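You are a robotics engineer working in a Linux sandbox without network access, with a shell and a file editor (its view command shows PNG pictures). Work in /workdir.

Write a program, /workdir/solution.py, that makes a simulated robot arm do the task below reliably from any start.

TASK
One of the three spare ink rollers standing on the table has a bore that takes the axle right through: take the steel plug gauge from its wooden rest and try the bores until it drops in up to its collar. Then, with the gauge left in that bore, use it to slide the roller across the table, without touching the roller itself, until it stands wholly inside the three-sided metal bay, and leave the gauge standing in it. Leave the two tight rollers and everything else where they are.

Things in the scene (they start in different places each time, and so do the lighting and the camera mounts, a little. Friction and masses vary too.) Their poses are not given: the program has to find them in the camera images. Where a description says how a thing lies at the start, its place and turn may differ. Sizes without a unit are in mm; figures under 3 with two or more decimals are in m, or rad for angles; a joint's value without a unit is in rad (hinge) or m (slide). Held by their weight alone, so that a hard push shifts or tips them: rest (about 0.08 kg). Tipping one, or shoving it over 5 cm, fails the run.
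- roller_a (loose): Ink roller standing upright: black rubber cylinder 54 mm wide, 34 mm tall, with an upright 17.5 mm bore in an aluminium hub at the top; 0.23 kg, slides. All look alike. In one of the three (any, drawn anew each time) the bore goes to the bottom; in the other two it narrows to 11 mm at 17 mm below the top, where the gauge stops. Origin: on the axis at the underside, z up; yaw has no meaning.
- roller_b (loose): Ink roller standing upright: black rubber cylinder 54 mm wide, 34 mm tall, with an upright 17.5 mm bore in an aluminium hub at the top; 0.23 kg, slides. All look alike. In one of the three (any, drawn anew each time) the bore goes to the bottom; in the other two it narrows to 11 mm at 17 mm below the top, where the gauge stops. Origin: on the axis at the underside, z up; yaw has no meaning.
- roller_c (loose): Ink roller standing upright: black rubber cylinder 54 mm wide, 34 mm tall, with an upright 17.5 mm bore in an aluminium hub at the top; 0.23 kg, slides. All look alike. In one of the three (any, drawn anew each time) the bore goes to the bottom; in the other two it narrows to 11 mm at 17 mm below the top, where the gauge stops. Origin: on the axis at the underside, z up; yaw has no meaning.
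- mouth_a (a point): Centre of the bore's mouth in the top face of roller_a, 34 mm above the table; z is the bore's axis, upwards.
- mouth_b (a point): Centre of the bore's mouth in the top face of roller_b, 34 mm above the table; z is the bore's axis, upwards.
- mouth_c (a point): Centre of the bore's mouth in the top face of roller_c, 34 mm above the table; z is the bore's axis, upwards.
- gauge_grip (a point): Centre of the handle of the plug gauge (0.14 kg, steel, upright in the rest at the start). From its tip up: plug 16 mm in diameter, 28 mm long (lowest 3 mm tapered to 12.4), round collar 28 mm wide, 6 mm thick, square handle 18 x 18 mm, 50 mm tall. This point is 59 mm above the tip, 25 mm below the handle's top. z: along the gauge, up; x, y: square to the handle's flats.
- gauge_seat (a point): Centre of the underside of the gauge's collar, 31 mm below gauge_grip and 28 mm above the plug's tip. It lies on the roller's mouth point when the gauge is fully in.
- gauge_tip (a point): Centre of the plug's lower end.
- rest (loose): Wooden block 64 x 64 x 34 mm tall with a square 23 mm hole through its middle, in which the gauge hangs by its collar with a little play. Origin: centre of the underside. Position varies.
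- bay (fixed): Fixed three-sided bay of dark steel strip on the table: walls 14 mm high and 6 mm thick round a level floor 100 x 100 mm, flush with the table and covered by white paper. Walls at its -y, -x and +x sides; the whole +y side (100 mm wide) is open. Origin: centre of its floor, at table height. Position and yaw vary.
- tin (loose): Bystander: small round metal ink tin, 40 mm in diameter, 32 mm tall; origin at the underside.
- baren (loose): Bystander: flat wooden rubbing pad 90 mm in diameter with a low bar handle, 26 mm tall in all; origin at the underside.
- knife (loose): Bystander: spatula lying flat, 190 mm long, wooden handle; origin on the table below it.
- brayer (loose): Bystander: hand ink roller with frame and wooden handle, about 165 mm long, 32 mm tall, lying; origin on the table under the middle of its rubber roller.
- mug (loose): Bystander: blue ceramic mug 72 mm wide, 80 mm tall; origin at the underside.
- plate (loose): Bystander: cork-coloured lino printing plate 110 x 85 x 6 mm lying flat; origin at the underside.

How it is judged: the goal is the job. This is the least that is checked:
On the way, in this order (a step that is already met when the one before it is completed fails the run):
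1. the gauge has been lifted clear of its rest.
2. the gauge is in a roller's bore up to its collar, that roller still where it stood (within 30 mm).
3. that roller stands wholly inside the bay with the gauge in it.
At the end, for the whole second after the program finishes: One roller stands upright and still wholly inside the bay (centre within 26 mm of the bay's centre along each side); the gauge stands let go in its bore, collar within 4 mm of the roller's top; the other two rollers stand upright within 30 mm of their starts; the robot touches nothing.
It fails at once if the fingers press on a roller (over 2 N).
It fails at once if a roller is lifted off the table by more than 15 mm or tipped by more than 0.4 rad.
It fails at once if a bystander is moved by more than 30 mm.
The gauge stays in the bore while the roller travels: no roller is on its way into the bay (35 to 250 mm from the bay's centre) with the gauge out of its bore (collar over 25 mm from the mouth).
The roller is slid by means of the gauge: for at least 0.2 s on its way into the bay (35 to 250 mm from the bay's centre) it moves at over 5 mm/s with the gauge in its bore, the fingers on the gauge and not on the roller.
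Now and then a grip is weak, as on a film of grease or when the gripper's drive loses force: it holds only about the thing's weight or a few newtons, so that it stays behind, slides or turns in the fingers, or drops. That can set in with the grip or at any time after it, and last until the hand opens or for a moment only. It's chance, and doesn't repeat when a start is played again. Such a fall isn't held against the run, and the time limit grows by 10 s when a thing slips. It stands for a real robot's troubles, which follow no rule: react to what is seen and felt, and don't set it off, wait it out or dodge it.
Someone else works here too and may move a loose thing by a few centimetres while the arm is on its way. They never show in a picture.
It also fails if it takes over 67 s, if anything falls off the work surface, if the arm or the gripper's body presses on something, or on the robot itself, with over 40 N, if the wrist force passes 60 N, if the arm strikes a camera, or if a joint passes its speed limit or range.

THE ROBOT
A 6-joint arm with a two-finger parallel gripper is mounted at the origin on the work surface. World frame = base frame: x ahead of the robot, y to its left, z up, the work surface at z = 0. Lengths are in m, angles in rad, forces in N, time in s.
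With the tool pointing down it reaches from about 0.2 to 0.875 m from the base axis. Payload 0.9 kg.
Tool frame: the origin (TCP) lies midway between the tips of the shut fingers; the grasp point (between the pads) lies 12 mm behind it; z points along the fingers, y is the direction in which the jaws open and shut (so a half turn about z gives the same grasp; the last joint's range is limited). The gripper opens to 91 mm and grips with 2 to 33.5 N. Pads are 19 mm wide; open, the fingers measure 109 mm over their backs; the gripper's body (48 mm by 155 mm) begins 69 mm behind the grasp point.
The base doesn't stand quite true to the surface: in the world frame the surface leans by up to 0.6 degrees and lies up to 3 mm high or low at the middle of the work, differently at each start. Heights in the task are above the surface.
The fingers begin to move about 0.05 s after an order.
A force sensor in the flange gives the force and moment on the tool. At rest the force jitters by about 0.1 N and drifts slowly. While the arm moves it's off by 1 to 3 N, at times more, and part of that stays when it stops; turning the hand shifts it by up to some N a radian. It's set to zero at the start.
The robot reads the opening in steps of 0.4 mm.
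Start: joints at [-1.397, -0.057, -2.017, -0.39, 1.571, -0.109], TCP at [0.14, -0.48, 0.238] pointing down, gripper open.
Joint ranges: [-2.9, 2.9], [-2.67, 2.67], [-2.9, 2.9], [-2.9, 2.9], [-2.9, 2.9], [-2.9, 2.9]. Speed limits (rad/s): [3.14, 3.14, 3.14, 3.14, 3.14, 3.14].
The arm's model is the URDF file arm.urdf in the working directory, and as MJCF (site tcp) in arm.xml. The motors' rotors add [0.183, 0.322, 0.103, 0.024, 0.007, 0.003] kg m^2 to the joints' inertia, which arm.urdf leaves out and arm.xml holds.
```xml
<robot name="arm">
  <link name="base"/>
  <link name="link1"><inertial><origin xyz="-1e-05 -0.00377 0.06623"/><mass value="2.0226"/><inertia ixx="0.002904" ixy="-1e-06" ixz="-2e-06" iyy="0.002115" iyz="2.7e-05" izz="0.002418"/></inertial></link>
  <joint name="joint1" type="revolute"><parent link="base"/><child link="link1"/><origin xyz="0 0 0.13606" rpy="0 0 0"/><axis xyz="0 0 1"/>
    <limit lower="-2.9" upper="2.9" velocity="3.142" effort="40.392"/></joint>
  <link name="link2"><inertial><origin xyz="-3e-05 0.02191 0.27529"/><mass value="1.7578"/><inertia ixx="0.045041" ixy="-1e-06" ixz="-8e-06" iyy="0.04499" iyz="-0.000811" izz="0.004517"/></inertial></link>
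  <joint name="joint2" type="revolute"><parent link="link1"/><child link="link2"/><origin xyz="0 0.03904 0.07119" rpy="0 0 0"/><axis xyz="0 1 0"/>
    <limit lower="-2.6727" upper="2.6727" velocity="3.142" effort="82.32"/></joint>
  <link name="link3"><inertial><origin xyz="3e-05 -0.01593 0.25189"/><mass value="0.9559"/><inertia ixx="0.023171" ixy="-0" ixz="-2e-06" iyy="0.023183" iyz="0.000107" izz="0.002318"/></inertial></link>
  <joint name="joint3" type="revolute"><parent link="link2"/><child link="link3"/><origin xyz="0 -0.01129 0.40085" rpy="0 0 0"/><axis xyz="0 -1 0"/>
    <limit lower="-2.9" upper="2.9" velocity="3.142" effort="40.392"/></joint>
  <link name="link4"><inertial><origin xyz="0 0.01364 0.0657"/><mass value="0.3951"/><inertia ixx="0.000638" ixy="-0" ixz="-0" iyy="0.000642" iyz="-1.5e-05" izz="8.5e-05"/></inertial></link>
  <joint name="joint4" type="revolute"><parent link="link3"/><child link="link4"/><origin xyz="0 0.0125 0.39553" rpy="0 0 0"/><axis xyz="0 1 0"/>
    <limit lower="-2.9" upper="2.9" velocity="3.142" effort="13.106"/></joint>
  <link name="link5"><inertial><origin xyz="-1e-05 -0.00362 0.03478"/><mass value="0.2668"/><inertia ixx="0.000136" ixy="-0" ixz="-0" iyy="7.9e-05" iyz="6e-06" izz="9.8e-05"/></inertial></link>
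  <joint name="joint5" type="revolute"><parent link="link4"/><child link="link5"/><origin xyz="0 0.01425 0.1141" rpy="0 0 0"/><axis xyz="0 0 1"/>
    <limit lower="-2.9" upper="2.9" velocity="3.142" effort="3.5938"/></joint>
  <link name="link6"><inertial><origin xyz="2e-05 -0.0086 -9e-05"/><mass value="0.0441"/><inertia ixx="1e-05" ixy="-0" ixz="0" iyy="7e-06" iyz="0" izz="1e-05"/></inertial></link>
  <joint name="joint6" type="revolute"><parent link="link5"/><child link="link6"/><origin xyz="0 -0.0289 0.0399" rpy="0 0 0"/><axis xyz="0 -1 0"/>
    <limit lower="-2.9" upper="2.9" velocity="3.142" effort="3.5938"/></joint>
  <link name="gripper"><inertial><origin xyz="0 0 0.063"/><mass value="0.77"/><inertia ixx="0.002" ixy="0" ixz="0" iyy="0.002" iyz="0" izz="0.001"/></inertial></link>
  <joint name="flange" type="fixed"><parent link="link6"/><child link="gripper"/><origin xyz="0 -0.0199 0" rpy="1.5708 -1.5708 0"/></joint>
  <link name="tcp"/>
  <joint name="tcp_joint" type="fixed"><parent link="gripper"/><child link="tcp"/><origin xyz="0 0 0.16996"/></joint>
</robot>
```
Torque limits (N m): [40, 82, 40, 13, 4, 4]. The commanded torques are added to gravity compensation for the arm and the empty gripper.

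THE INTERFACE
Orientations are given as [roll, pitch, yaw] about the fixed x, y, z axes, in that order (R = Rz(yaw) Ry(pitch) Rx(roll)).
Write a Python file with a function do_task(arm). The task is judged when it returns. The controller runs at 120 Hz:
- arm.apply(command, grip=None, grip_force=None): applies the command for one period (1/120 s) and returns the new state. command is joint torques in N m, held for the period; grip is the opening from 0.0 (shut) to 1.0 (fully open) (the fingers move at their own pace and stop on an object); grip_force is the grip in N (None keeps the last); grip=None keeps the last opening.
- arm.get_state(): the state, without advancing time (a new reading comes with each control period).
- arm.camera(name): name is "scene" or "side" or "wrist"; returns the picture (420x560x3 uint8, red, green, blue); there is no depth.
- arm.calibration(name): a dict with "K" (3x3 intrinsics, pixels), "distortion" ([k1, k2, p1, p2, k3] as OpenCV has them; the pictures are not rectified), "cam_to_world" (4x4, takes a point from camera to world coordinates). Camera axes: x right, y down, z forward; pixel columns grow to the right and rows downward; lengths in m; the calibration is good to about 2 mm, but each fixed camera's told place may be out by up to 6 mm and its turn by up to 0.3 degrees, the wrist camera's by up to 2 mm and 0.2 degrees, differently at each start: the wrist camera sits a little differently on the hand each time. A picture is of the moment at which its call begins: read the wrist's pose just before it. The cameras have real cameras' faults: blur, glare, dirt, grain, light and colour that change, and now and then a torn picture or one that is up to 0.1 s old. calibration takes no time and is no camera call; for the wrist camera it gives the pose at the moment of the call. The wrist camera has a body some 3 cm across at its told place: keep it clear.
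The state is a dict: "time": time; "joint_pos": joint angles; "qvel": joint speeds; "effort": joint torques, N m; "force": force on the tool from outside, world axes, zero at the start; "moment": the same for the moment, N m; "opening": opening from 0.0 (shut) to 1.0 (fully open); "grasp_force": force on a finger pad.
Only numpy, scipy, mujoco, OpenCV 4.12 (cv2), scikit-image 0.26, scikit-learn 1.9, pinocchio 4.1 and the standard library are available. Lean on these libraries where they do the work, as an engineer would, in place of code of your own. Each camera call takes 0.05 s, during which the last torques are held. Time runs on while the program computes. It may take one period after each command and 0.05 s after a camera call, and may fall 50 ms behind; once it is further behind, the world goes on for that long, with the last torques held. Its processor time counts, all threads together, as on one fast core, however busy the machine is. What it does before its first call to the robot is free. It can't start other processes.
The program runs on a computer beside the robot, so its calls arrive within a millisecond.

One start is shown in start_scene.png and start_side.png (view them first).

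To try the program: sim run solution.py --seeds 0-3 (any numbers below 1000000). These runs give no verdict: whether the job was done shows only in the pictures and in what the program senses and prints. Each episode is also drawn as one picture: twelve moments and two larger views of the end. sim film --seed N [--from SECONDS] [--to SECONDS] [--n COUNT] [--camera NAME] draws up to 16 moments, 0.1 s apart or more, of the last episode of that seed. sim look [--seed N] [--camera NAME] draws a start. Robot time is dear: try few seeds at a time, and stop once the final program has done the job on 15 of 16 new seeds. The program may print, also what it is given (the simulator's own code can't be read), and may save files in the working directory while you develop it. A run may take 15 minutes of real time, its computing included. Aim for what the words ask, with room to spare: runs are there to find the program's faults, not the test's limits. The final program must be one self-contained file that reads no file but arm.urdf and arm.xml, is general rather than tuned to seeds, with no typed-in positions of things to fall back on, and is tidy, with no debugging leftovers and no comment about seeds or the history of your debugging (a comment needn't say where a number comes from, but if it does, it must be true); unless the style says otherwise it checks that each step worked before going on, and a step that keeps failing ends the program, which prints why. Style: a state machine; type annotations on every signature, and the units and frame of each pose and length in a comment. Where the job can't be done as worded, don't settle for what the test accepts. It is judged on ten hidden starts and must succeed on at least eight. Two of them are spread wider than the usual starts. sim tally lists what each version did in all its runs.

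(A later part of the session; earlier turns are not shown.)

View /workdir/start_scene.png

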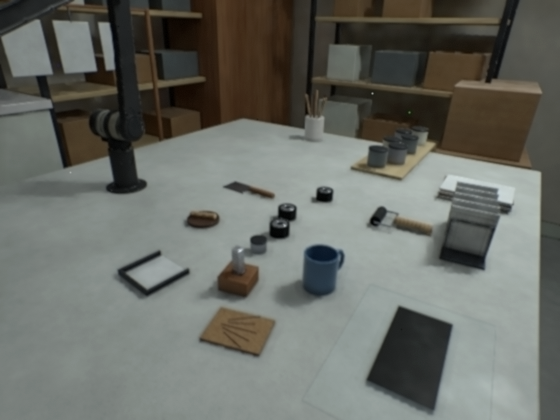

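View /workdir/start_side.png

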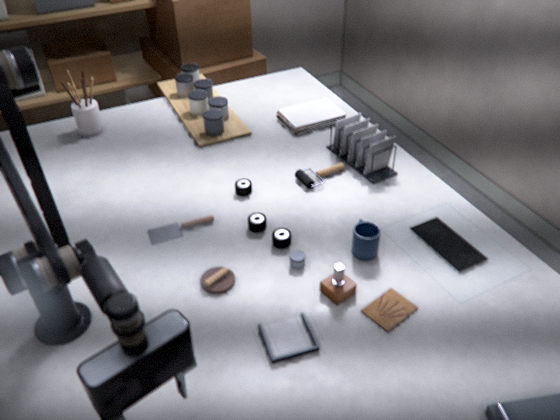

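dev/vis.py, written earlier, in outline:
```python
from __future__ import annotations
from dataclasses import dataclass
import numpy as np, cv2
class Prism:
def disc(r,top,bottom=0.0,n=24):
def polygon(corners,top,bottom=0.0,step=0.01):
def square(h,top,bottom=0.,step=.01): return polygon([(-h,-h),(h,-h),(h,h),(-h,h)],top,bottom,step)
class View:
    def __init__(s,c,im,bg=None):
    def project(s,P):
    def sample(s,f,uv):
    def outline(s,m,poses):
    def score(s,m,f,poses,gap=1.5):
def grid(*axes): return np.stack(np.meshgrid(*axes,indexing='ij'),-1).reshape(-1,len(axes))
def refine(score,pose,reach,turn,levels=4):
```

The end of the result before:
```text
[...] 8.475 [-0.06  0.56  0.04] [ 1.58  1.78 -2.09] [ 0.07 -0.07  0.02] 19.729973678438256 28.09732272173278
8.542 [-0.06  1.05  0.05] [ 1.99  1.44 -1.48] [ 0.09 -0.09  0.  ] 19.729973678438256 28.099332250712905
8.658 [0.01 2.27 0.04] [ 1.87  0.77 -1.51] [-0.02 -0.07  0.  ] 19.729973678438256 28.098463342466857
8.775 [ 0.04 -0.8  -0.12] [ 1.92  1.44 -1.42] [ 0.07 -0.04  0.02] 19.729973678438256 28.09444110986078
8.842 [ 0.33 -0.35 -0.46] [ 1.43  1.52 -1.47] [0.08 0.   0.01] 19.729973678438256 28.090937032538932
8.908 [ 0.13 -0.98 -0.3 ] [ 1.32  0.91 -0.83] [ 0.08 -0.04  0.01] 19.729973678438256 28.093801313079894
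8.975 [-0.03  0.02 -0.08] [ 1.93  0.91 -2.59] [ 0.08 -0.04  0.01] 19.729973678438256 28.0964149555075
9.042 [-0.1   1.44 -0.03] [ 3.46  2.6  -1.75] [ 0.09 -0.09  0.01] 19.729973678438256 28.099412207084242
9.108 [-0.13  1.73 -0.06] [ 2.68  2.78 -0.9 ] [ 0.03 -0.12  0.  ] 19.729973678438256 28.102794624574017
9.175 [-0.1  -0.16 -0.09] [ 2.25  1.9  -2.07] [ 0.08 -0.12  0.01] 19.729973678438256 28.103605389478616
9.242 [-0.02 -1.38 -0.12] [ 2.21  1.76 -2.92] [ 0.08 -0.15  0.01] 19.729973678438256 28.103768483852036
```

```bash
cd /workdir; python - <<'E'
import pickle,numpy as np
np.set_printoptions(precision=2,suppress=True,linewidth=200)
log,pics,*_=pickle.load(open('data/p3_16.pk','rb'))
for l in log[(log[:,0]>4.2)&(log[:,0]<4.95)][::2]: print(f'{l[0]:.3f}',l[15:21]*1000,l[21:],l[7:10])
for s in (3,8,12,16):
  log,pics,*_=pickle.load(open(f'data/p3_{s:02d}.pk','rb'))
  print([ (round(p[2]['qvel'][0],3)) for p in pics])
  for p in pics[2:6]:
    T=np.eye(4);T[:3,3],T[:3,:3]=p[3]; print((np.linalg.inv(T)@p[1]['cam_to_world'])[:3,3]*1000,end=' ')
  print()
E
```

```text
4.208 [ 1.79 -0.13  0.29  0.63  6.34  0.66] [ 1.12  3.21 -1.45 -0.44  0.17  0.04] [2.63 1.28 0.11]
4.225 [ 1.62 -0.08  0.27  0.64  4.43  0.65] [ 0.68  3.29 -1.4  -0.45  0.09  0.03] [2.19 1.4  0.99]
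4.242 [ 1.41 -0.05  0.29  0.61  2.24  0.66] [ 0.58  3.2  -1.37 -0.46  0.05  0.04] [1.34 2.29 1.15]
4.258 [ 1.14 -0.03  0.31  0.58  0.18  0.66] [ 0.53  3.12 -1.3  -0.48  0.03  0.03] [1.12 2.35 1.1 ]
4.275 [ 0.91 -0.01  0.32  0.54 -1.83  0.66] [ 0.38  3.11 -1.26 -0.49 -0.    0.04] [1.69 2.09 1.03]
4.292 [ 0.67 -0.01  0.31  0.52 -3.76  0.65] [ 0.3   2.92 -1.19 -0.51 -0.05  0.03] [1.98 2.05 0.17]
4.308 [ 0.47 -0.01  0.27  0.5  -5.44  0.64] [ 0.38  2.81 -1.16 -0.51 -0.1   0.04] [2.48 1.93 0.99]
4.325 [ 0.1  -0.02  0.24  0.47 -4.48  0.64] [ 0.25  2.67 -1.06 -0.53 -0.08  0.04] [2.84 1.95 0.71]
4.342 [-0.22 -0.04  0.2   0.43 -3.22  0.65] [ 0.08  2.65 -1.11 -0.52 -0.07  0.04] [2.71 2.25 0.71]
4.358 [-0.56 -0.04  0.17  0.39 -2.01  0.66] [-0.12  2.61 -1.05 -0.53 -0.06  0.04] [ 2.41  2.75 -0.42]
4.375 [-0.84 -0.05  0.12  0.38 -0.87  0.64] [-0.33  2.56 -1.06 -0.52 -0.05  0.05] [ 1.08  2.1  -0.21]
4.392 [-1.09 -0.07  0.08  0.36  0.15  0.64] [-0.56  2.31 -0.9  -0.55 -0.05  0.04] [ 1.01  2.33 -0.02]
4.408 [-1.3  -0.09  0.06  0.35  0.97  0.64] [-0.81  2.09 -0.83 -0.56 -0.04  0.05] [ 0.72  1.26 -0.09]
4.425 [-1.47 -0.1   0.02  0.31  1.59  0.65] [-0.69  2.17 -0.92 -0.53 -0.02  0.04] [1.53 2.25 0.63]
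4.442 [-1.6  -0.09 -0.01  0.28  1.98  0.63] [-0.72  1.95 -0.82 -0.54 -0.01  0.05] [1.74 1.84 0.17]
4.458 [-1.65 -0.07 -0.02  0.26  2.07  0.66] [-1.15  1.76 -0.69 -0.56 -0.03  0.04] [1.08 2.17 0.58]
4.475 [-1.52 -0.04 -0.03  0.22  1.09  0.65] [-0.95  1.79 -0.72 -0.54 -0.04  0.05] [ 1.88  0.95 -0.09]
4.492 [-1.27 -0.03 -0.01  0.17 -0.48  0.64] [-0.7   1.73 -0.71 -0.53 -0.06  0.04] [1.35 0.98 0.32]
4.508 [-0.98 -0.01 -0.03  0.13 -2.15  0.64] [-0.54  1.59 -0.7  -0.53 -0.08  0.05] [ 2.37  1.54 -0.24]
4.525 [-0.7   0.   -0.03  0.09 -3.32  0.64] [-0.61  1.38 -0.61 -0.53 -0.12  0.04] [ 2.41  1.52 -0.32]
4.542 [-0.54  0.   -0.02  0.03 -2.11  0.63] [-0.5   1.36 -0.58 -0.53 -0.07  0.05] [ 3.45  1.83 -0.03]
4.558 [-0.35  0.02 -0.02 -0.01 -0.89  0.63] [-0.55  1.34 -0.61 -0.51 -0.05  0.05] [2.77 2.09 0.19]
4.575 [-0.13  0.02 -0.01 -0.05  0.27  0.63] [-0.62  1.16 -0.51 -0.52 -0.04  0.05] [ 2.55  1.8  -0.9 ]
4.592 [ 0.13  0.03 -0.02 -0.1   1.26  0.64] [-0.33  1.07 -0.46 -0.52 -0.01  0.05] [ 2.26  1.12 -0.98]
4.608 [ 0.4   0.03 -0.03 -0.12  2.11  0.63] [-0.1   1.15 -0.57 -0.48  0.02  0.06] [ 1.61  0.68 -1.2 ]
4.625 [ 0.71  0.06 -0.04 -0.17  2.75  0.65] [ 0.06  1.25 -0.59 -0.46  0.05  0.05] [ 1.65  1.03 -0.44]
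4.642 [ 1.05  0.08 -0.02 -0.21  3.17  0.65] [ 0.55  1.03 -0.46 -0.47  0.09  0.06] [ 1.14  1.59 -0.24]
4.658 [ 1.45  0.1  -0.04 -0.27  3.34  0.64] [ 0.67  1.2  -0.55 -0.44  0.09  0.05] [ 1.1   1.75 -0.33]
4.675 [ 1.89  0.13 -0.05 -0.37  3.27  0.65] [ 0.8   1.34 -0.57 -0.41  0.1   0.06] [ 1.32  1.43 -0.73]
4.692 [ 2.14  0.14 -0.15 -0.51  2.94  0.56] [ 1.52  1.44 -0.64 -0.38  0.16  0.05] [ 1.66  0.35 -0.44]
4.708 [ 1.92  0.11 -0.31 -0.66  2.71  0.28] [ 1.28  1.49 -0.55 -0.37  0.13  0.05] [ 1.87  1.7  -0.34]
4.725 [ 1.53  0.07 -0.41 -0.79  1.7   0.19] [ 0.58  1.52 -0.34 -0.38  0.06  0.04] [ 2.    1.93 -0.03]
4.742 [ 1.13  0.06 -0.49 -0.87  0.64  0.18] [ 0.4   1.34 -0.18 -0.36  0.04  0.05] [ 1.54  2.64 -0.12]
4.758 [ 0.78  0.09 -0.53 -1.05 -0.54  0.18] [ 0.44  1.18 -0.13 -0.26  0.03  0.05] [ 1.86  2.63 -0.57]
4.775 [ 0.46  0.18 -0.54 -1.16 -1.76  0.18] [ 0.27  0.95 -0.14 -0.1  -0.01  0.05] [1.74 2.22 0.01]
4.792 [ 0.14  0.24 -0.6  -1.12 -2.94  0.18] [ 0.21  0.84 -0.21 -0.01 -0.04  0.05] [2.37 2.01 0.44]
4.808 [-0.12  0.28 -0.63 -1.07 -4.07  0.19] [ 0.12  0.92 -0.29  0.01 -0.07  0.05] [2.71 1.98 0.48]
4.825 [-0.38  0.25 -0.59 -1.12 -5.08  0.19] [-0.09  0.94 -0.27  0.   -0.12  0.05] [2.96 2.47 0.19]
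4.842 [-0.73  0.2  -0.55 -1.18 -4.51  0.19] [-0.31  1.02 -0.29 -0.   -0.1   0.06] [ 2.24  1.88 -0.69]
4.858 [-1.05  0.2  -0.55 -1.17 -3.37  0.17] [-0.52  0.96 -0.22 -0.02 -0.09  0.05] [ 2.66  1.45 -0.1 ]
4.875 [-1.37  0.27 -0.61 -1.11 -1.99  0.18] [-0.76  1.01 -0.28 -0.01 -0.07  0.06] [ 2.31  1.69 -0.27]
4.892 [-1.65  0.27 -0.61 -1.1  -0.62  0.17] [-0.94  1.   -0.27 -0.02 -0.06  0.05] [ 2.17  1.54 -0.26]
4.908 [-1.89  0.24 -0.57 -1.15  0.44  0.19] [-1.43  1.03 -0.27 -0.02 -0.08  0.06] [ 2.15  2.01 -0.42]
4.925 [-1.79  0.2  -0.57 -1.18  0.34  0.23] [-1.26  1.15 -0.34 -0.02 -0.08  0.05] [ 2.12  1.71 -0.48]
4.942 [-1.56  0.23 -0.57 -1.15  0.58  0.22] [-0.81  1.19 -0.4  -0.   -0.05  0.06] [ 2.27  1.85 -0.29]
[np.float64(-0.002), np.float64(-0.001), np.float64(-0.003), np.float64(-0.0), np.float64(0.002), np.float64(0.001), np.float64(-0.002), np.float64(-0.001), np.float64(0.004), np.float64(-0.001), np.float64(-0.0), np.float64(0.013), np.float64(-0.002), np.float64(-0.001), np.float64(-0.003)]
[  81.91    3.74 -149.54] [  81.91    3.73 -149.5 ] [  81.91    3.74 -149.52] [  81.91    3.74 -149.53] 
[np.float64(0.001), np.float64(-0.001), np.float64(0.0), np.float64(0.002), np.float64(-0.0), np.float64(-0.001), np.float64(0.004), np.float64(-0.0), np.float64(-0.001), np.float64(-0.0), np.float64(-0.0), np.float64(-0.001), np.float64(-0.03), np.float64(0.001), np.float64(0.001)]
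[  81.91    3.74 -149.52] [  81.91    3.73 -149.52] [  81.91    3.74 -149.53] [  81.91    3.73 -149.52] 
[np.float64(0.001), np.float64(0.0), np.float64(0.024), np.float64(0.007), np.float64(0.014), np.float64(0.001), np.float64(0.001), np.float64(0.018), np.float64(-0.001), np.float64(0.02), np.float64(0.0), np.float64(0.029), np.float64(0.001), np.float64(-0.003), np.float64(-0.001)]
[  81.91    3.74 -149.52] [  81.9     3.74 -149.51] [  81.91    3.74 -149.52] [  81.91    3.75 -149.54] 
[np.float64(0.0), np.float64(0.0), np.float64(-0.002), np.float64(-0.001), np.float64(-0.017), np.float64(0.0), np.float64(-0.001), np.float64(0.02), np.float64(0.0), np.float64(0.019), np.float64(-0.005), np.float64(0.02), np.float64(-0.0), np.float64(-0.002), np.float64(-0.001)]
[  81.91    3.74 -149.53] [  81.9     3.75 -149.52] [  81.91    3.73 -149.53] [  81.91    3.73 -149.51]
```

```bash
cd /workdir; python - <<'E'
import pickle,numpy as np
np.set_printoptions(precision=3,suppress=True,linewidth=200)
log,pics=pickle.load(open('data/p1_0_1387.pk','rb'))
t=log[:,0];q=log[:,1:7];qq=log[:,19:25];vv=log[:,25:31];tau=log[:,31:37];eff=log[:,37:43]
dq=np.gradient(qq,t,axis=0)
print((dq-vv).std(0))
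for i in range(len(t)):
  if 6.0<t[i]<7.7 and i%3==0: print(f'{t[i]:.2f}',np.array([(q-qq)[i,0]*1e3,dq[i,0],vv[i,0],tau[i,0],eff[i,0]]),np.array([(q-qq)[i,4]*1e3,dq[i,4],vv[i,4],tau[i,4],eff[i,4]]))
E
```

```text
[0.014 0.003 0.006 0.014 0.04  0.065]
6.03 [-0.508  0.001  0.     0.39   0.325] [ 2.402 -0.    -0.002 -0.015 -0.086]
6.05 [-0.508  0.     0.     0.374  0.427] [ 2.386  0.    -0.002 -0.013  0.006]
6.08 [-0.501 -0.001 -0.002  0.404  0.299] [ 2.384  0.    -0.001 -0.008 -0.044]
6.10 [-0.507  0.    -0.     0.276  0.224] [ 2.386  0.001  0.002 -0.017 -0.103]
6.12 [-0.565 -0.001  0.    -0.11  -0.139] [ 2.401 -0.    -0.001 -0.039  0.03 ]
6.15 [-0.87  -0.     0.001 -0.758 -0.811] [ 2.409 -0.005 -0.003 -0.081 -0.054]
6.17 [-1.448 -0.012 -0.011 -1.228 -1.065] [ 2.705 -0.016 -0.014 -0.102  0.003]
6.20 [-1.99  -0.037 -0.033 -1.581 -1.153] [ 3.169 -0.017 -0.016 -0.117 -0.222]
6.22 [-2.397 -0.069 -0.064 -1.712 -1.316] [ 3.593 -0.015 -0.017 -0.117 -0.176]
6.25 [-2.591 -0.103 -0.095 -1.814 -1.266] [ 3.931 -0.012 -0.008 -0.122 -0.153]
6.28 [-2.584 -0.138 -0.132 -1.7   -1.283] [ 4.128 -0.006 -0.003 -0.111 -0.122]
6.30 [-2.475 -0.168 -0.163 -1.727 -1.383] [ 4.215 -0.001  0.    -0.11  -0.138]
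6.33 [-2.315 -0.202 -0.194 -1.706 -1.232] [ 4.198 -0.002  0.    -0.103 -0.051]
6.35 [-2.067 -0.231 -0.222 -1.681 -1.112] [ 4.223 -0.     0.    -0.096 -0.137]
6.38 [-1.84  -0.257 -0.25  -1.602 -1.123] [ 4.22   0.     0.002 -0.086 -0.114]
6.40 [-1.63  -0.282 -0.277 -1.509 -1.063] [ 4.236 -0.     0.001 -0.074  0.011]
6.42 [-1.432 -0.303 -0.296 -1.538 -1.081] [ 4.233  0.001  0.001 -0.071  0.016]
6.45 [-1.255 -0.323 -0.318 -1.403 -1.008] [ 4.254 -0.    -0.001 -0.056 -0.123]
6.47 [-1.128 -0.342 -0.333 -1.399 -0.932] [ 4.244 -0.001 -0.001 -0.05   0.047]
6.50 [-0.974 -0.356 -0.349 -1.262 -0.841] [ 4.27  -0.001  0.001 -0.036 -0.079]
6.53 [-0.875 -0.366 -0.359 -1.212 -0.804] [ 4.262 -0.     0.001 -0.028 -0.089]
6.55 [-0.76  -0.375 -0.368 -1.068 -0.776] [ 4.267 -0.001  0.001 -0.013 -0.025]
6.58 [-0.676 -0.379 -0.37  -0.991 -0.625] [ 4.284 -0.001 -0.001 -0.    -0.064]
6.60 [-0.591 -0.379 -0.372 -0.861 -0.608] [ 4.299 -0.     0.001  0.013  0.031]
6.62 [-0.484 -0.378 -0.367 -0.765 -0.581] [ 4.291  0.    -0.001  0.026 -0.032]
6.65 [-0.301 -0.375 -0.359 -0.656 -0.432] [ 4.287 -0.     0.001  0.037  0.019]
6.67 [ 0.022 -0.373 -0.345 -0.516 -0.625] [4.288 0.    0.001 0.053 0.113]
6.70 [ 0.625 -0.371 -0.319 -0.512 -0.514] [ 4.296 -0.     0.001  0.059  0.026]
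6.72 [ 1.416 -0.334 -0.328  0.664  0.269] [ 4.646 -0.127  0.001  0.153  0.053]
6.75 [ 1.128 -0.297 -0.29   0.442  0.633] [ 9.633 -0.033 -0.042  0.227  0.064]
6.78 [ 0.76  -0.26  -0.258 -0.037 -0.161] [8.694 0.058 0.052 0.127 0.102]
6.80 [ 0.194 -0.236 -0.237 -0.126 -0.12 ] [7.133 0.065 0.06  0.11  0.122]
6.83 [-0.244 -0.215 -0.214 -0.196 -0.203] [5.569 0.06  0.056 0.099 0.142]
6.85 [-0.51  -0.195 -0.191 -0.166 -0.215] [4.145 0.053 0.049 0.099 0.022]
6.88 [-0.624 -0.171 -0.17  -0.045 -0.202] [2.909 0.045 0.043 0.105 0.097]
6.90 [-0.634 -0.146 -0.146  0.04  -0.15 ] [1.879 0.039 0.037 0.107 0.003]
6.92 [-0.577 -0.12  -0.119  0.04  -0.206] [0.985 0.034 0.032 0.104 0.133]
6.95 [-0.508 -0.091 -0.091 -0.038 -0.265] [0.21  0.026 0.024 0.097 0.103]
6.97 [-0.392 -0.069 -0.07   0.008 -0.21 ] [-0.425  0.022  0.02   0.097  0.086]
7.00 [-0.265 -0.048 -0.048 -0.053 -0.345] [-0.888  0.017  0.015  0.09   0.142]
7.03 [-0.137 -0.026 -0.029 -0.121 -0.294] [-1.256  0.011  0.012  0.083  0.043]
7.05 [-0.074 -0.013 -0.011 -0.346 -0.495] [-1.5    0.007  0.008  0.065 -0.011]
7.08 [ 0.012 -0.002 -0.005 -0.443 -0.466] [-1.643  0.003  0.005  0.057  0.021]
7.10 [ 0.022  0.    -0.004 -0.509 -0.661] [-1.673 -0.001  0.001  0.052  0.084]
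7.12 [-0.026  0.003 -0.    -0.643 -0.57 ] [-1.666 -0.001 -0.     0.042  0.065]
7.15 [-0.126  0.005 -0.005 -0.56  -0.523] [-1.691  0.001  0.002  0.044 -0.043]
7.17 [-0.324  0.01  -0.006 -0.637 -0.592] [-1.67  -0.001 -0.002  0.039  0.008]
7.20 [-0.566  0.012 -0.011 -0.609 -0.555] [-1.66   0.    -0.001  0.039  0.073]
7.22 [-0.883  0.016 -0.017 -0.612 -0.572] [-1.675 -0.    -0.002  0.036  0.061]
7.25 [-1.192 -0.004  0.002 -1.304 -1.042] [-1.978  0.082 -0.001 -0.02   0.019]
7.28 [-0.738 -0.024 -0.023 -0.634 -0.674] [-5.665  0.163  0.002 -0.014  0.007]
7.30 [-0.276 -0.017 -0.008 -0.97  -0.66 ] [-7.741 -0.005 -0.001 -0.066 -0.118]
7.33 [ 0.241 -0.02  -0.019 -0.492 -0.625] [-7.689 -0.008 -0.    -0.04  -0.084]
7.35 [ 0.681 -0.015 -0.013 -0.489 -0.502] [-7.239 -0.029 -0.    -0.044 -0.031]
7.38 [ 0.944 -0.007 -0.009 -0.44  -0.563] [-6.211 -0.05  -0.001 -0.038  0.035]
7.40 [ 1.11  -0.004 -0.004 -0.445 -0.563] [-4.828 -0.061 -0.    -0.032  0.061]
7.42 [ 1.128  0.    -0.    -0.449 -0.55 ] [-3.157 -0.064  0.    -0.021 -0.071]
7.50 [ 1.153  0.004 -0.001 -0.351 -0.412] [-2.067 -0.    -0.002 -0.004  0.016]
7.53 [ 1.099 -0.001  0.001 -0.397 -0.544] [-2.232  0.026  0.001 -0.014 -0.011]
7.55 [ 1.134 -0.    -0.002 -0.279 -0.36 ] [-3.003  0.024 -0.002 -0.014 -0.072]
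7.62 [ 1.112 -0.001 -0.001 -0.335 -0.425] [-5.38   0.039  0.    -0.049 -0.117]
7.65 [ 1.106 -0.001  0.002 -0.382 -0.469] [-6.213  0.034 -0.009 -0.061 -0.034]
7.67 [ 1.112  0.001  0.    -0.325 -0.413] [-7.108  0.027 -0.017 -0.068 -0.085]
```

```bash
cd /workdir; cat > dev/loc.py <<'E'
import mujoco,numpy as np,re,cv2
np.set_printoptions(precision=2,suppress=True,linewidth=200)
COUL=np.array([.7,1.6,1.05,.32,.09,.055]); VISC=np.array([.79,1.5,.7,.7,.3,.32]); DT=1/120
x=open('arm.xml').read(); B=[.0012,.001,.001,.002,.003,.003]
def rep(m):
    i=int(m[1])-1
    return m[0].replace('/>',f' frictionloss="{COUL[i]}" damping="{VISC[i]}" solreffriction="0.004 1" solimpfriction="0.99 0.999 0.001"/>')+f'<joint axis="{m[2]}" range="-{B[i]} {B[i]}" damping="0.005" armature="0.0002" solreflimit="0.008 1"/>'
xs=re.sub(r'<joint name="joint(\d)" axis="([^"]+)"[^>]*/>',rep,x)
ms=mujoco.MjModel.from_xml_string(xs); ms.opt.timestep=DT/8; ms.opt.integrator=3
m=mujoco.MjModel.from_xml_string(x); d=mujoco.MjData(m); m.opt.gravity[:]=0
def fk(q):
    d.qpos[:]=q; mujoco.mj_kinematics(m,d); mujoco.mj_comPos(m,d); J=np.zeros((6,6)); mujoco.mj_jacSite(m,d,J[:3],J[3:],0)
    return d.site_xpos[0].copy(), d.site_xmat[0].reshape(3,3).copy(), J
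R=np.diag([1.,-1,-1])
def ik(p,q,n):
    for i in range(n):
        a,b,J=fk(q); dq=np.linalg.solve(J,np.r_[p-a,cv2.Rodrigues(R@b.T)[0].ravel()]); q=q+dq*min(1,.3/max(abs(dq).max(),1e-9))
    return q
def run(ki,tau_f,kx,kd,w=25):
    rng=np.random.default_rng(0); p=np.array([.6,-.2,.1]); q=ik(p,np.array([-.3,.4,-1.6,-.4,1.57,-.1]),40)
    ds=mujoco.MjData(ms); g=mujoco.MjData(ms); ds.qpos[::2]=q; v=np.zeros(6); I=np.zeros(6); off=np.zeros(6); ql0=q.copy(); out=[]; mv=[]
    for k in range(10):
        tg=np.array([rng.uniform(.5,.7),rng.uniform(-.1,.3),.1]); segs=[(tg-[.05,0,0],1.1,0),(tg-[.05,0,0],.3,0),(tg,.5,0),(tg,.3,0),(tg-[0,0,.02],.7,1)]
        for t1,T,rec in segs:
            p0=p.copy(); n=int(T/DT)
            for i in range(1,n+1):
                u=i/n; p=p0+(t1-p0)*(10*u**3-15*u**4+6*u**5); qn=ik(p,q,2); vn=(qn-q)/DT
                ql=ds.qpos[::2]+ds.qpos[1::2]; vm=ds.qvel[::2]+rng.normal(0,.0015,6)
                e=q-ql
                if tau_f:
                    off=np.clip((off+vm*DT-(ql-ql0))*(1-DT/tau_f),-.004,.004); ql0=ql; e=e-off*[1,0,0,0,1,1]
                d.qvel[:]=vn; mujoco.mj_forward(m,d); M=np.zeros((6,6)); mujoco.mj_fullM(m,d,M)
                P=M@e*w*w+np.array(kx)*e; I+=P*ki*DT
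                tau=M@((vn-v)/DT+kd*((vn+v)/2-vm))+P+I+d.qfrc_bias+VISC*vn+COUL*np.tanh(vn/.01); q,v=qn,vn
                g.qpos[:]=ds.qpos; mujoco.mj_forward(ms,g); ds.qfrc_applied[::2]=tau+g.qfrc_bias[::2]
                mujoco.mj_step(ms,ds,8); er=(fk(ds.qpos[::2]+ds.qpos[1::2])[0]-p)*1e3; (out if rec else mv).append(er)
    out=np.array(out); print(ki,tau_f,kx,kd,w,'rms',np.sqrt((out**2).mean(0)),'max',abs(out).max(0),'move',abs(np.array(mv)).max(0))
K=[0,0,0,25,12,10]
for a in [(5,0,K,30),(2,0,K,30),(0,0,K,30),(2,.3,K,30),(5,.3,K,30),(5,1,K,30),(2,1,K,30),(3,.5,[0,0,0,25,25,10],30),(3,.1,K,30),(2,0,K,36)]: run(*a)
E
OMP_NUM_THREADS=1 python dev/loc.py
```

```text
5 0 [0, 0, 0, 25, 12, 10] 30 25 rms [0.31 1.11 0.1 ] max [0.95 2.48 0.29] move [1.26 2.85 1.56]
2 0 [0, 0, 0, 25, 12, 10] 30 25 rms [0.29 0.89 0.11] max [0.95 2.19 0.32] move [1.26 2.42 1.57]
0 0 [0, 0, 0, 25, 12, 10] 30 25 rms [0.26 0.88 0.11] max [0.82 1.59 0.3 ] move [1.27 2.3  1.58]
2 0.3 [0, 0, 0, 25, 12, 10] 30 25 rms [0.16 0.71 0.11] max [0.55 1.49 0.34] move [1.26 3.3  1.57]
5 0.3 [0, 0, 0, 25, 12, 10] 30 25 rms [0.22 0.89 0.1 ] max [0.68 2.24 0.3 ] move [1.33 3.73 1.56]
5 1 [0, 0, 0, 25, 12, 10] 30 25 rms [0.19 0.77 0.1 ] max [0.61 1.74 0.3 ] move [1.26 2.96 1.56]
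2 1 [0, 0, 0, 25, 12, 10] 30 25 rms [0.17 0.67 0.11] max [0.63 1.43 0.34] move [1.26 3.07 1.57]
3 0.5 [0, 0, 0, 25, 25, 10] 30 25 rms [0.16 0.71 0.11] max [0.55 1.83 0.29] move [1.26 2.89 1.57]
3 0.1 [0, 0, 0, 25, 12, 10] 30 25 rms [0.3  0.82 0.1 ] max [0.97 2.2  0.29] move [1.47 3.4  1.57]
2 0 [0, 0, 0, 25, 12, 10] 36 25 rms [0.29 0.91 0.11] max [0.98 2.32 0.31] move [1.35 2.73 1.68]
```

```bash
cd /workdir; cat > dev/t3.py <<'E'
import sys,pickle,glob,time; sys.path.insert(0,'dev')
from vis import *
from skimage.graph import route_through_array
np.set_printoptions(precision=3,suppress=True,linewidth=150)
out=[]; C=.003; xs=np.arange(.22,.86,C); ys=np.arange(-.42,.46,C); G=np.stack(np.meshgrid(xs,ys,indexing='ij'),-1)
for f in sorted(glob.glob('data/still*')):
    D=pickle.load(open(f,'rb'))
    V=[View(D[n][0],np.median(D[n][1],0)) for n in ('scene','side')]
    b=detect(V,BAY,'dark',np.arange(-4,5)*.15,1,False,1)[0][0][1]
    for v,p in zip(V,b): v.eye[:2]+=b.mean(0)[:2]-p[:2]
    m=[]
    for v in V:
        r=v.r; v.f['c']=np.maximum(1-r.min(2),(r.max(2)-1)).astype(np.float32)
        m.append(v.sample('c',v.project(np.dstack([G,np.full(G.shape[:2],.005)]))))
    h=np.minimum(*m); im=np.clip(255-h*300,0,255).astype(np.uint8); im=np.dstack([im]*3); im[(h>.3)&~cv2.erode((h>.3).astype(np.uint8),np.ones((3,3))).astype(bool)]=(0,0,255)
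    out.append(im[::-1,::-1])
cv2.imwrite('m.png',cv2.resize(np.vstack([np.hstack(out[i:i+4]) for i in range(0,20,4)]),None,fx=1.5,fy=1.5))
E
python dev/t3.py
```

View /workdir/m.png

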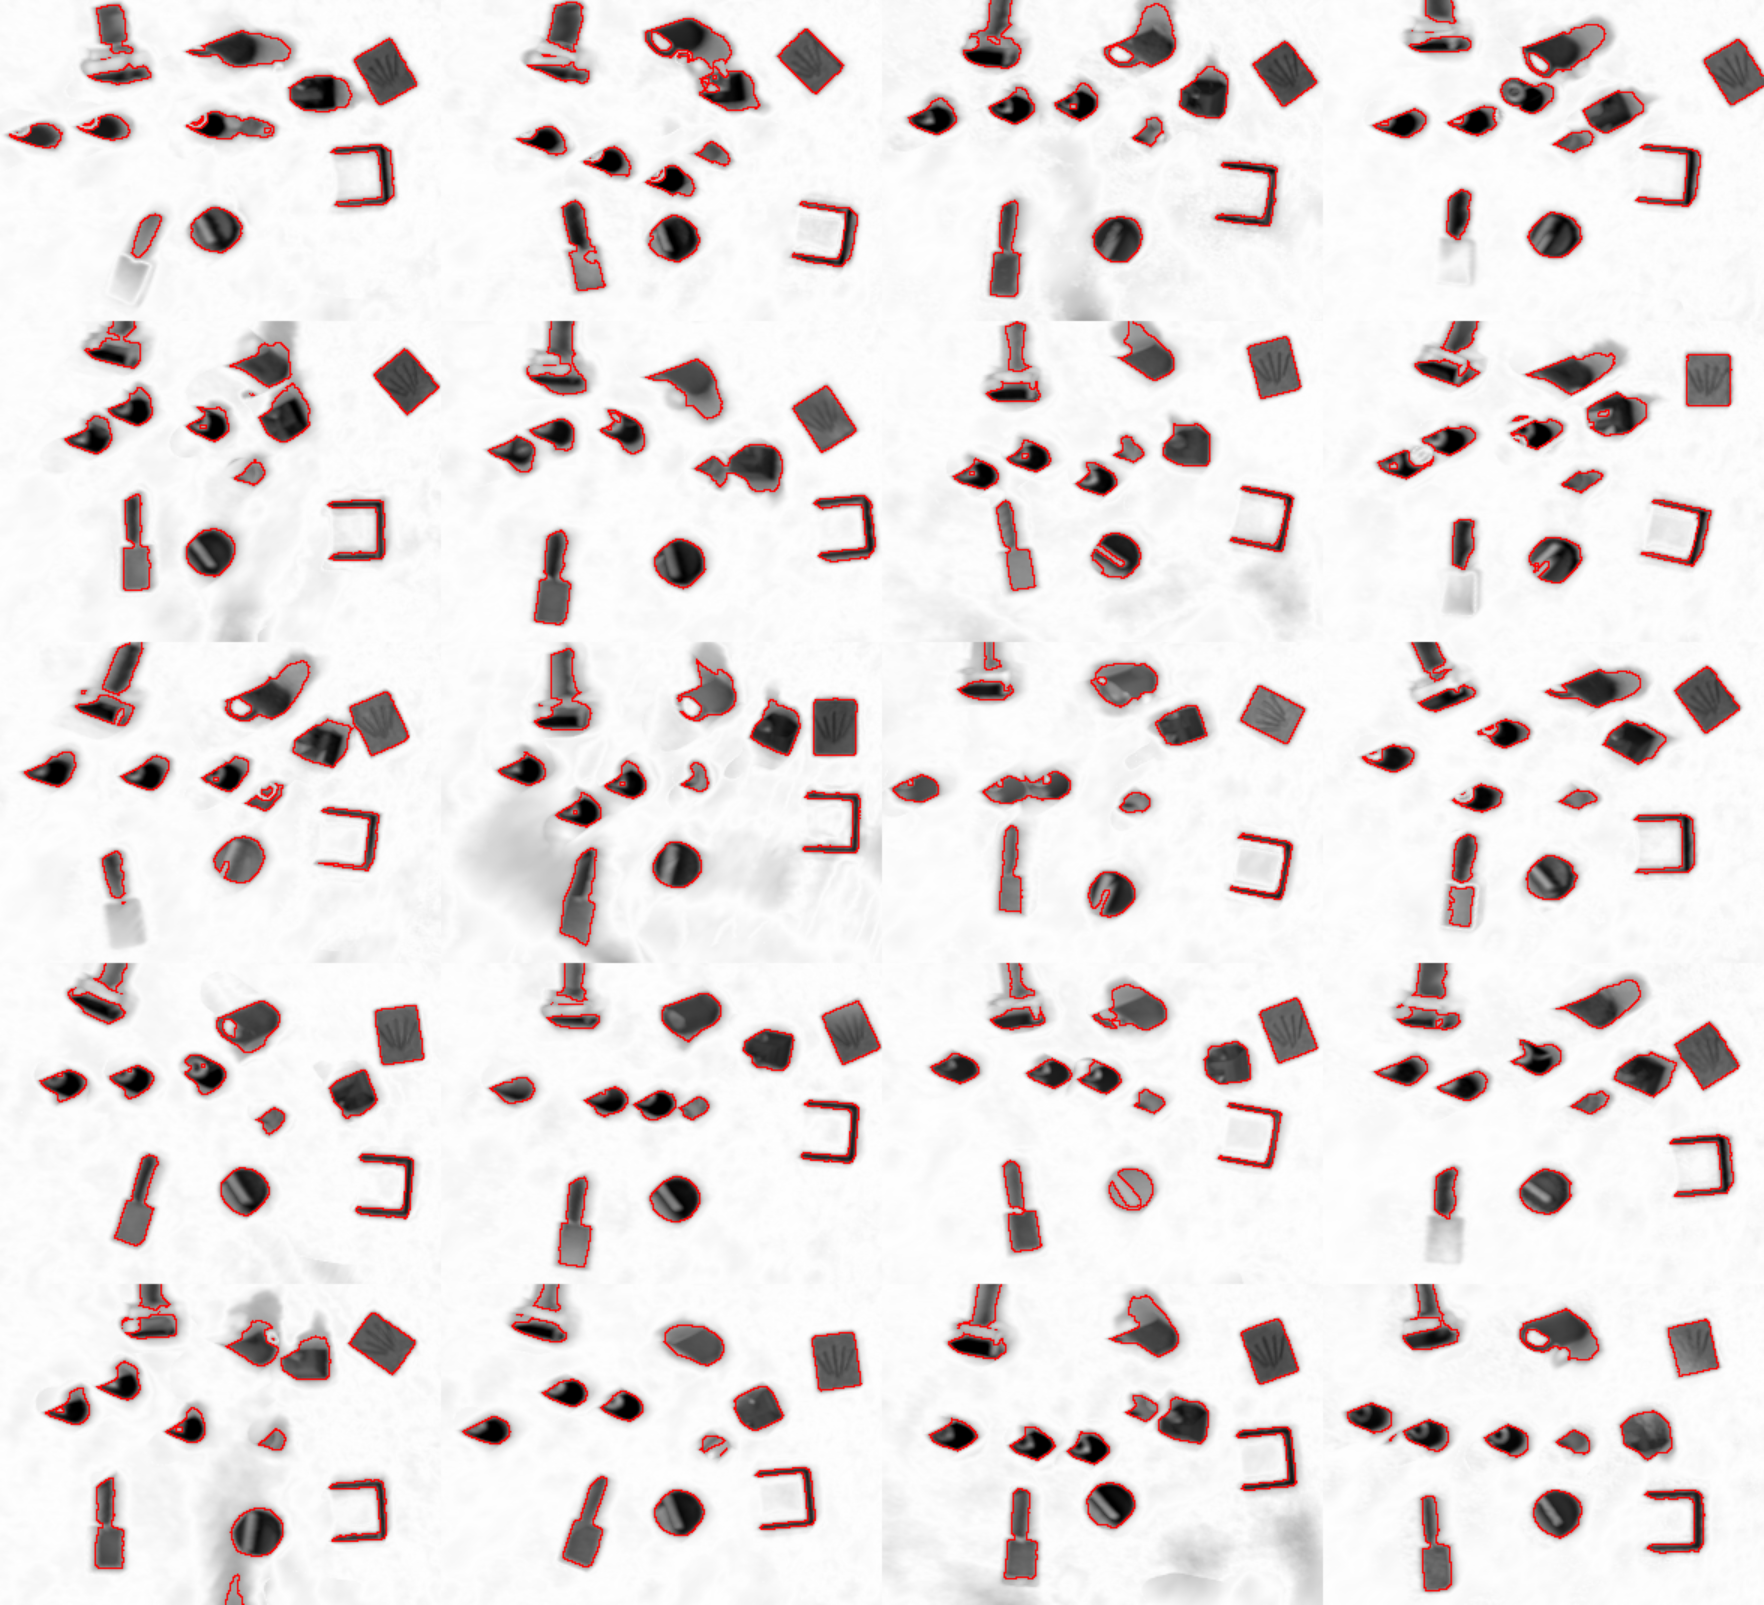

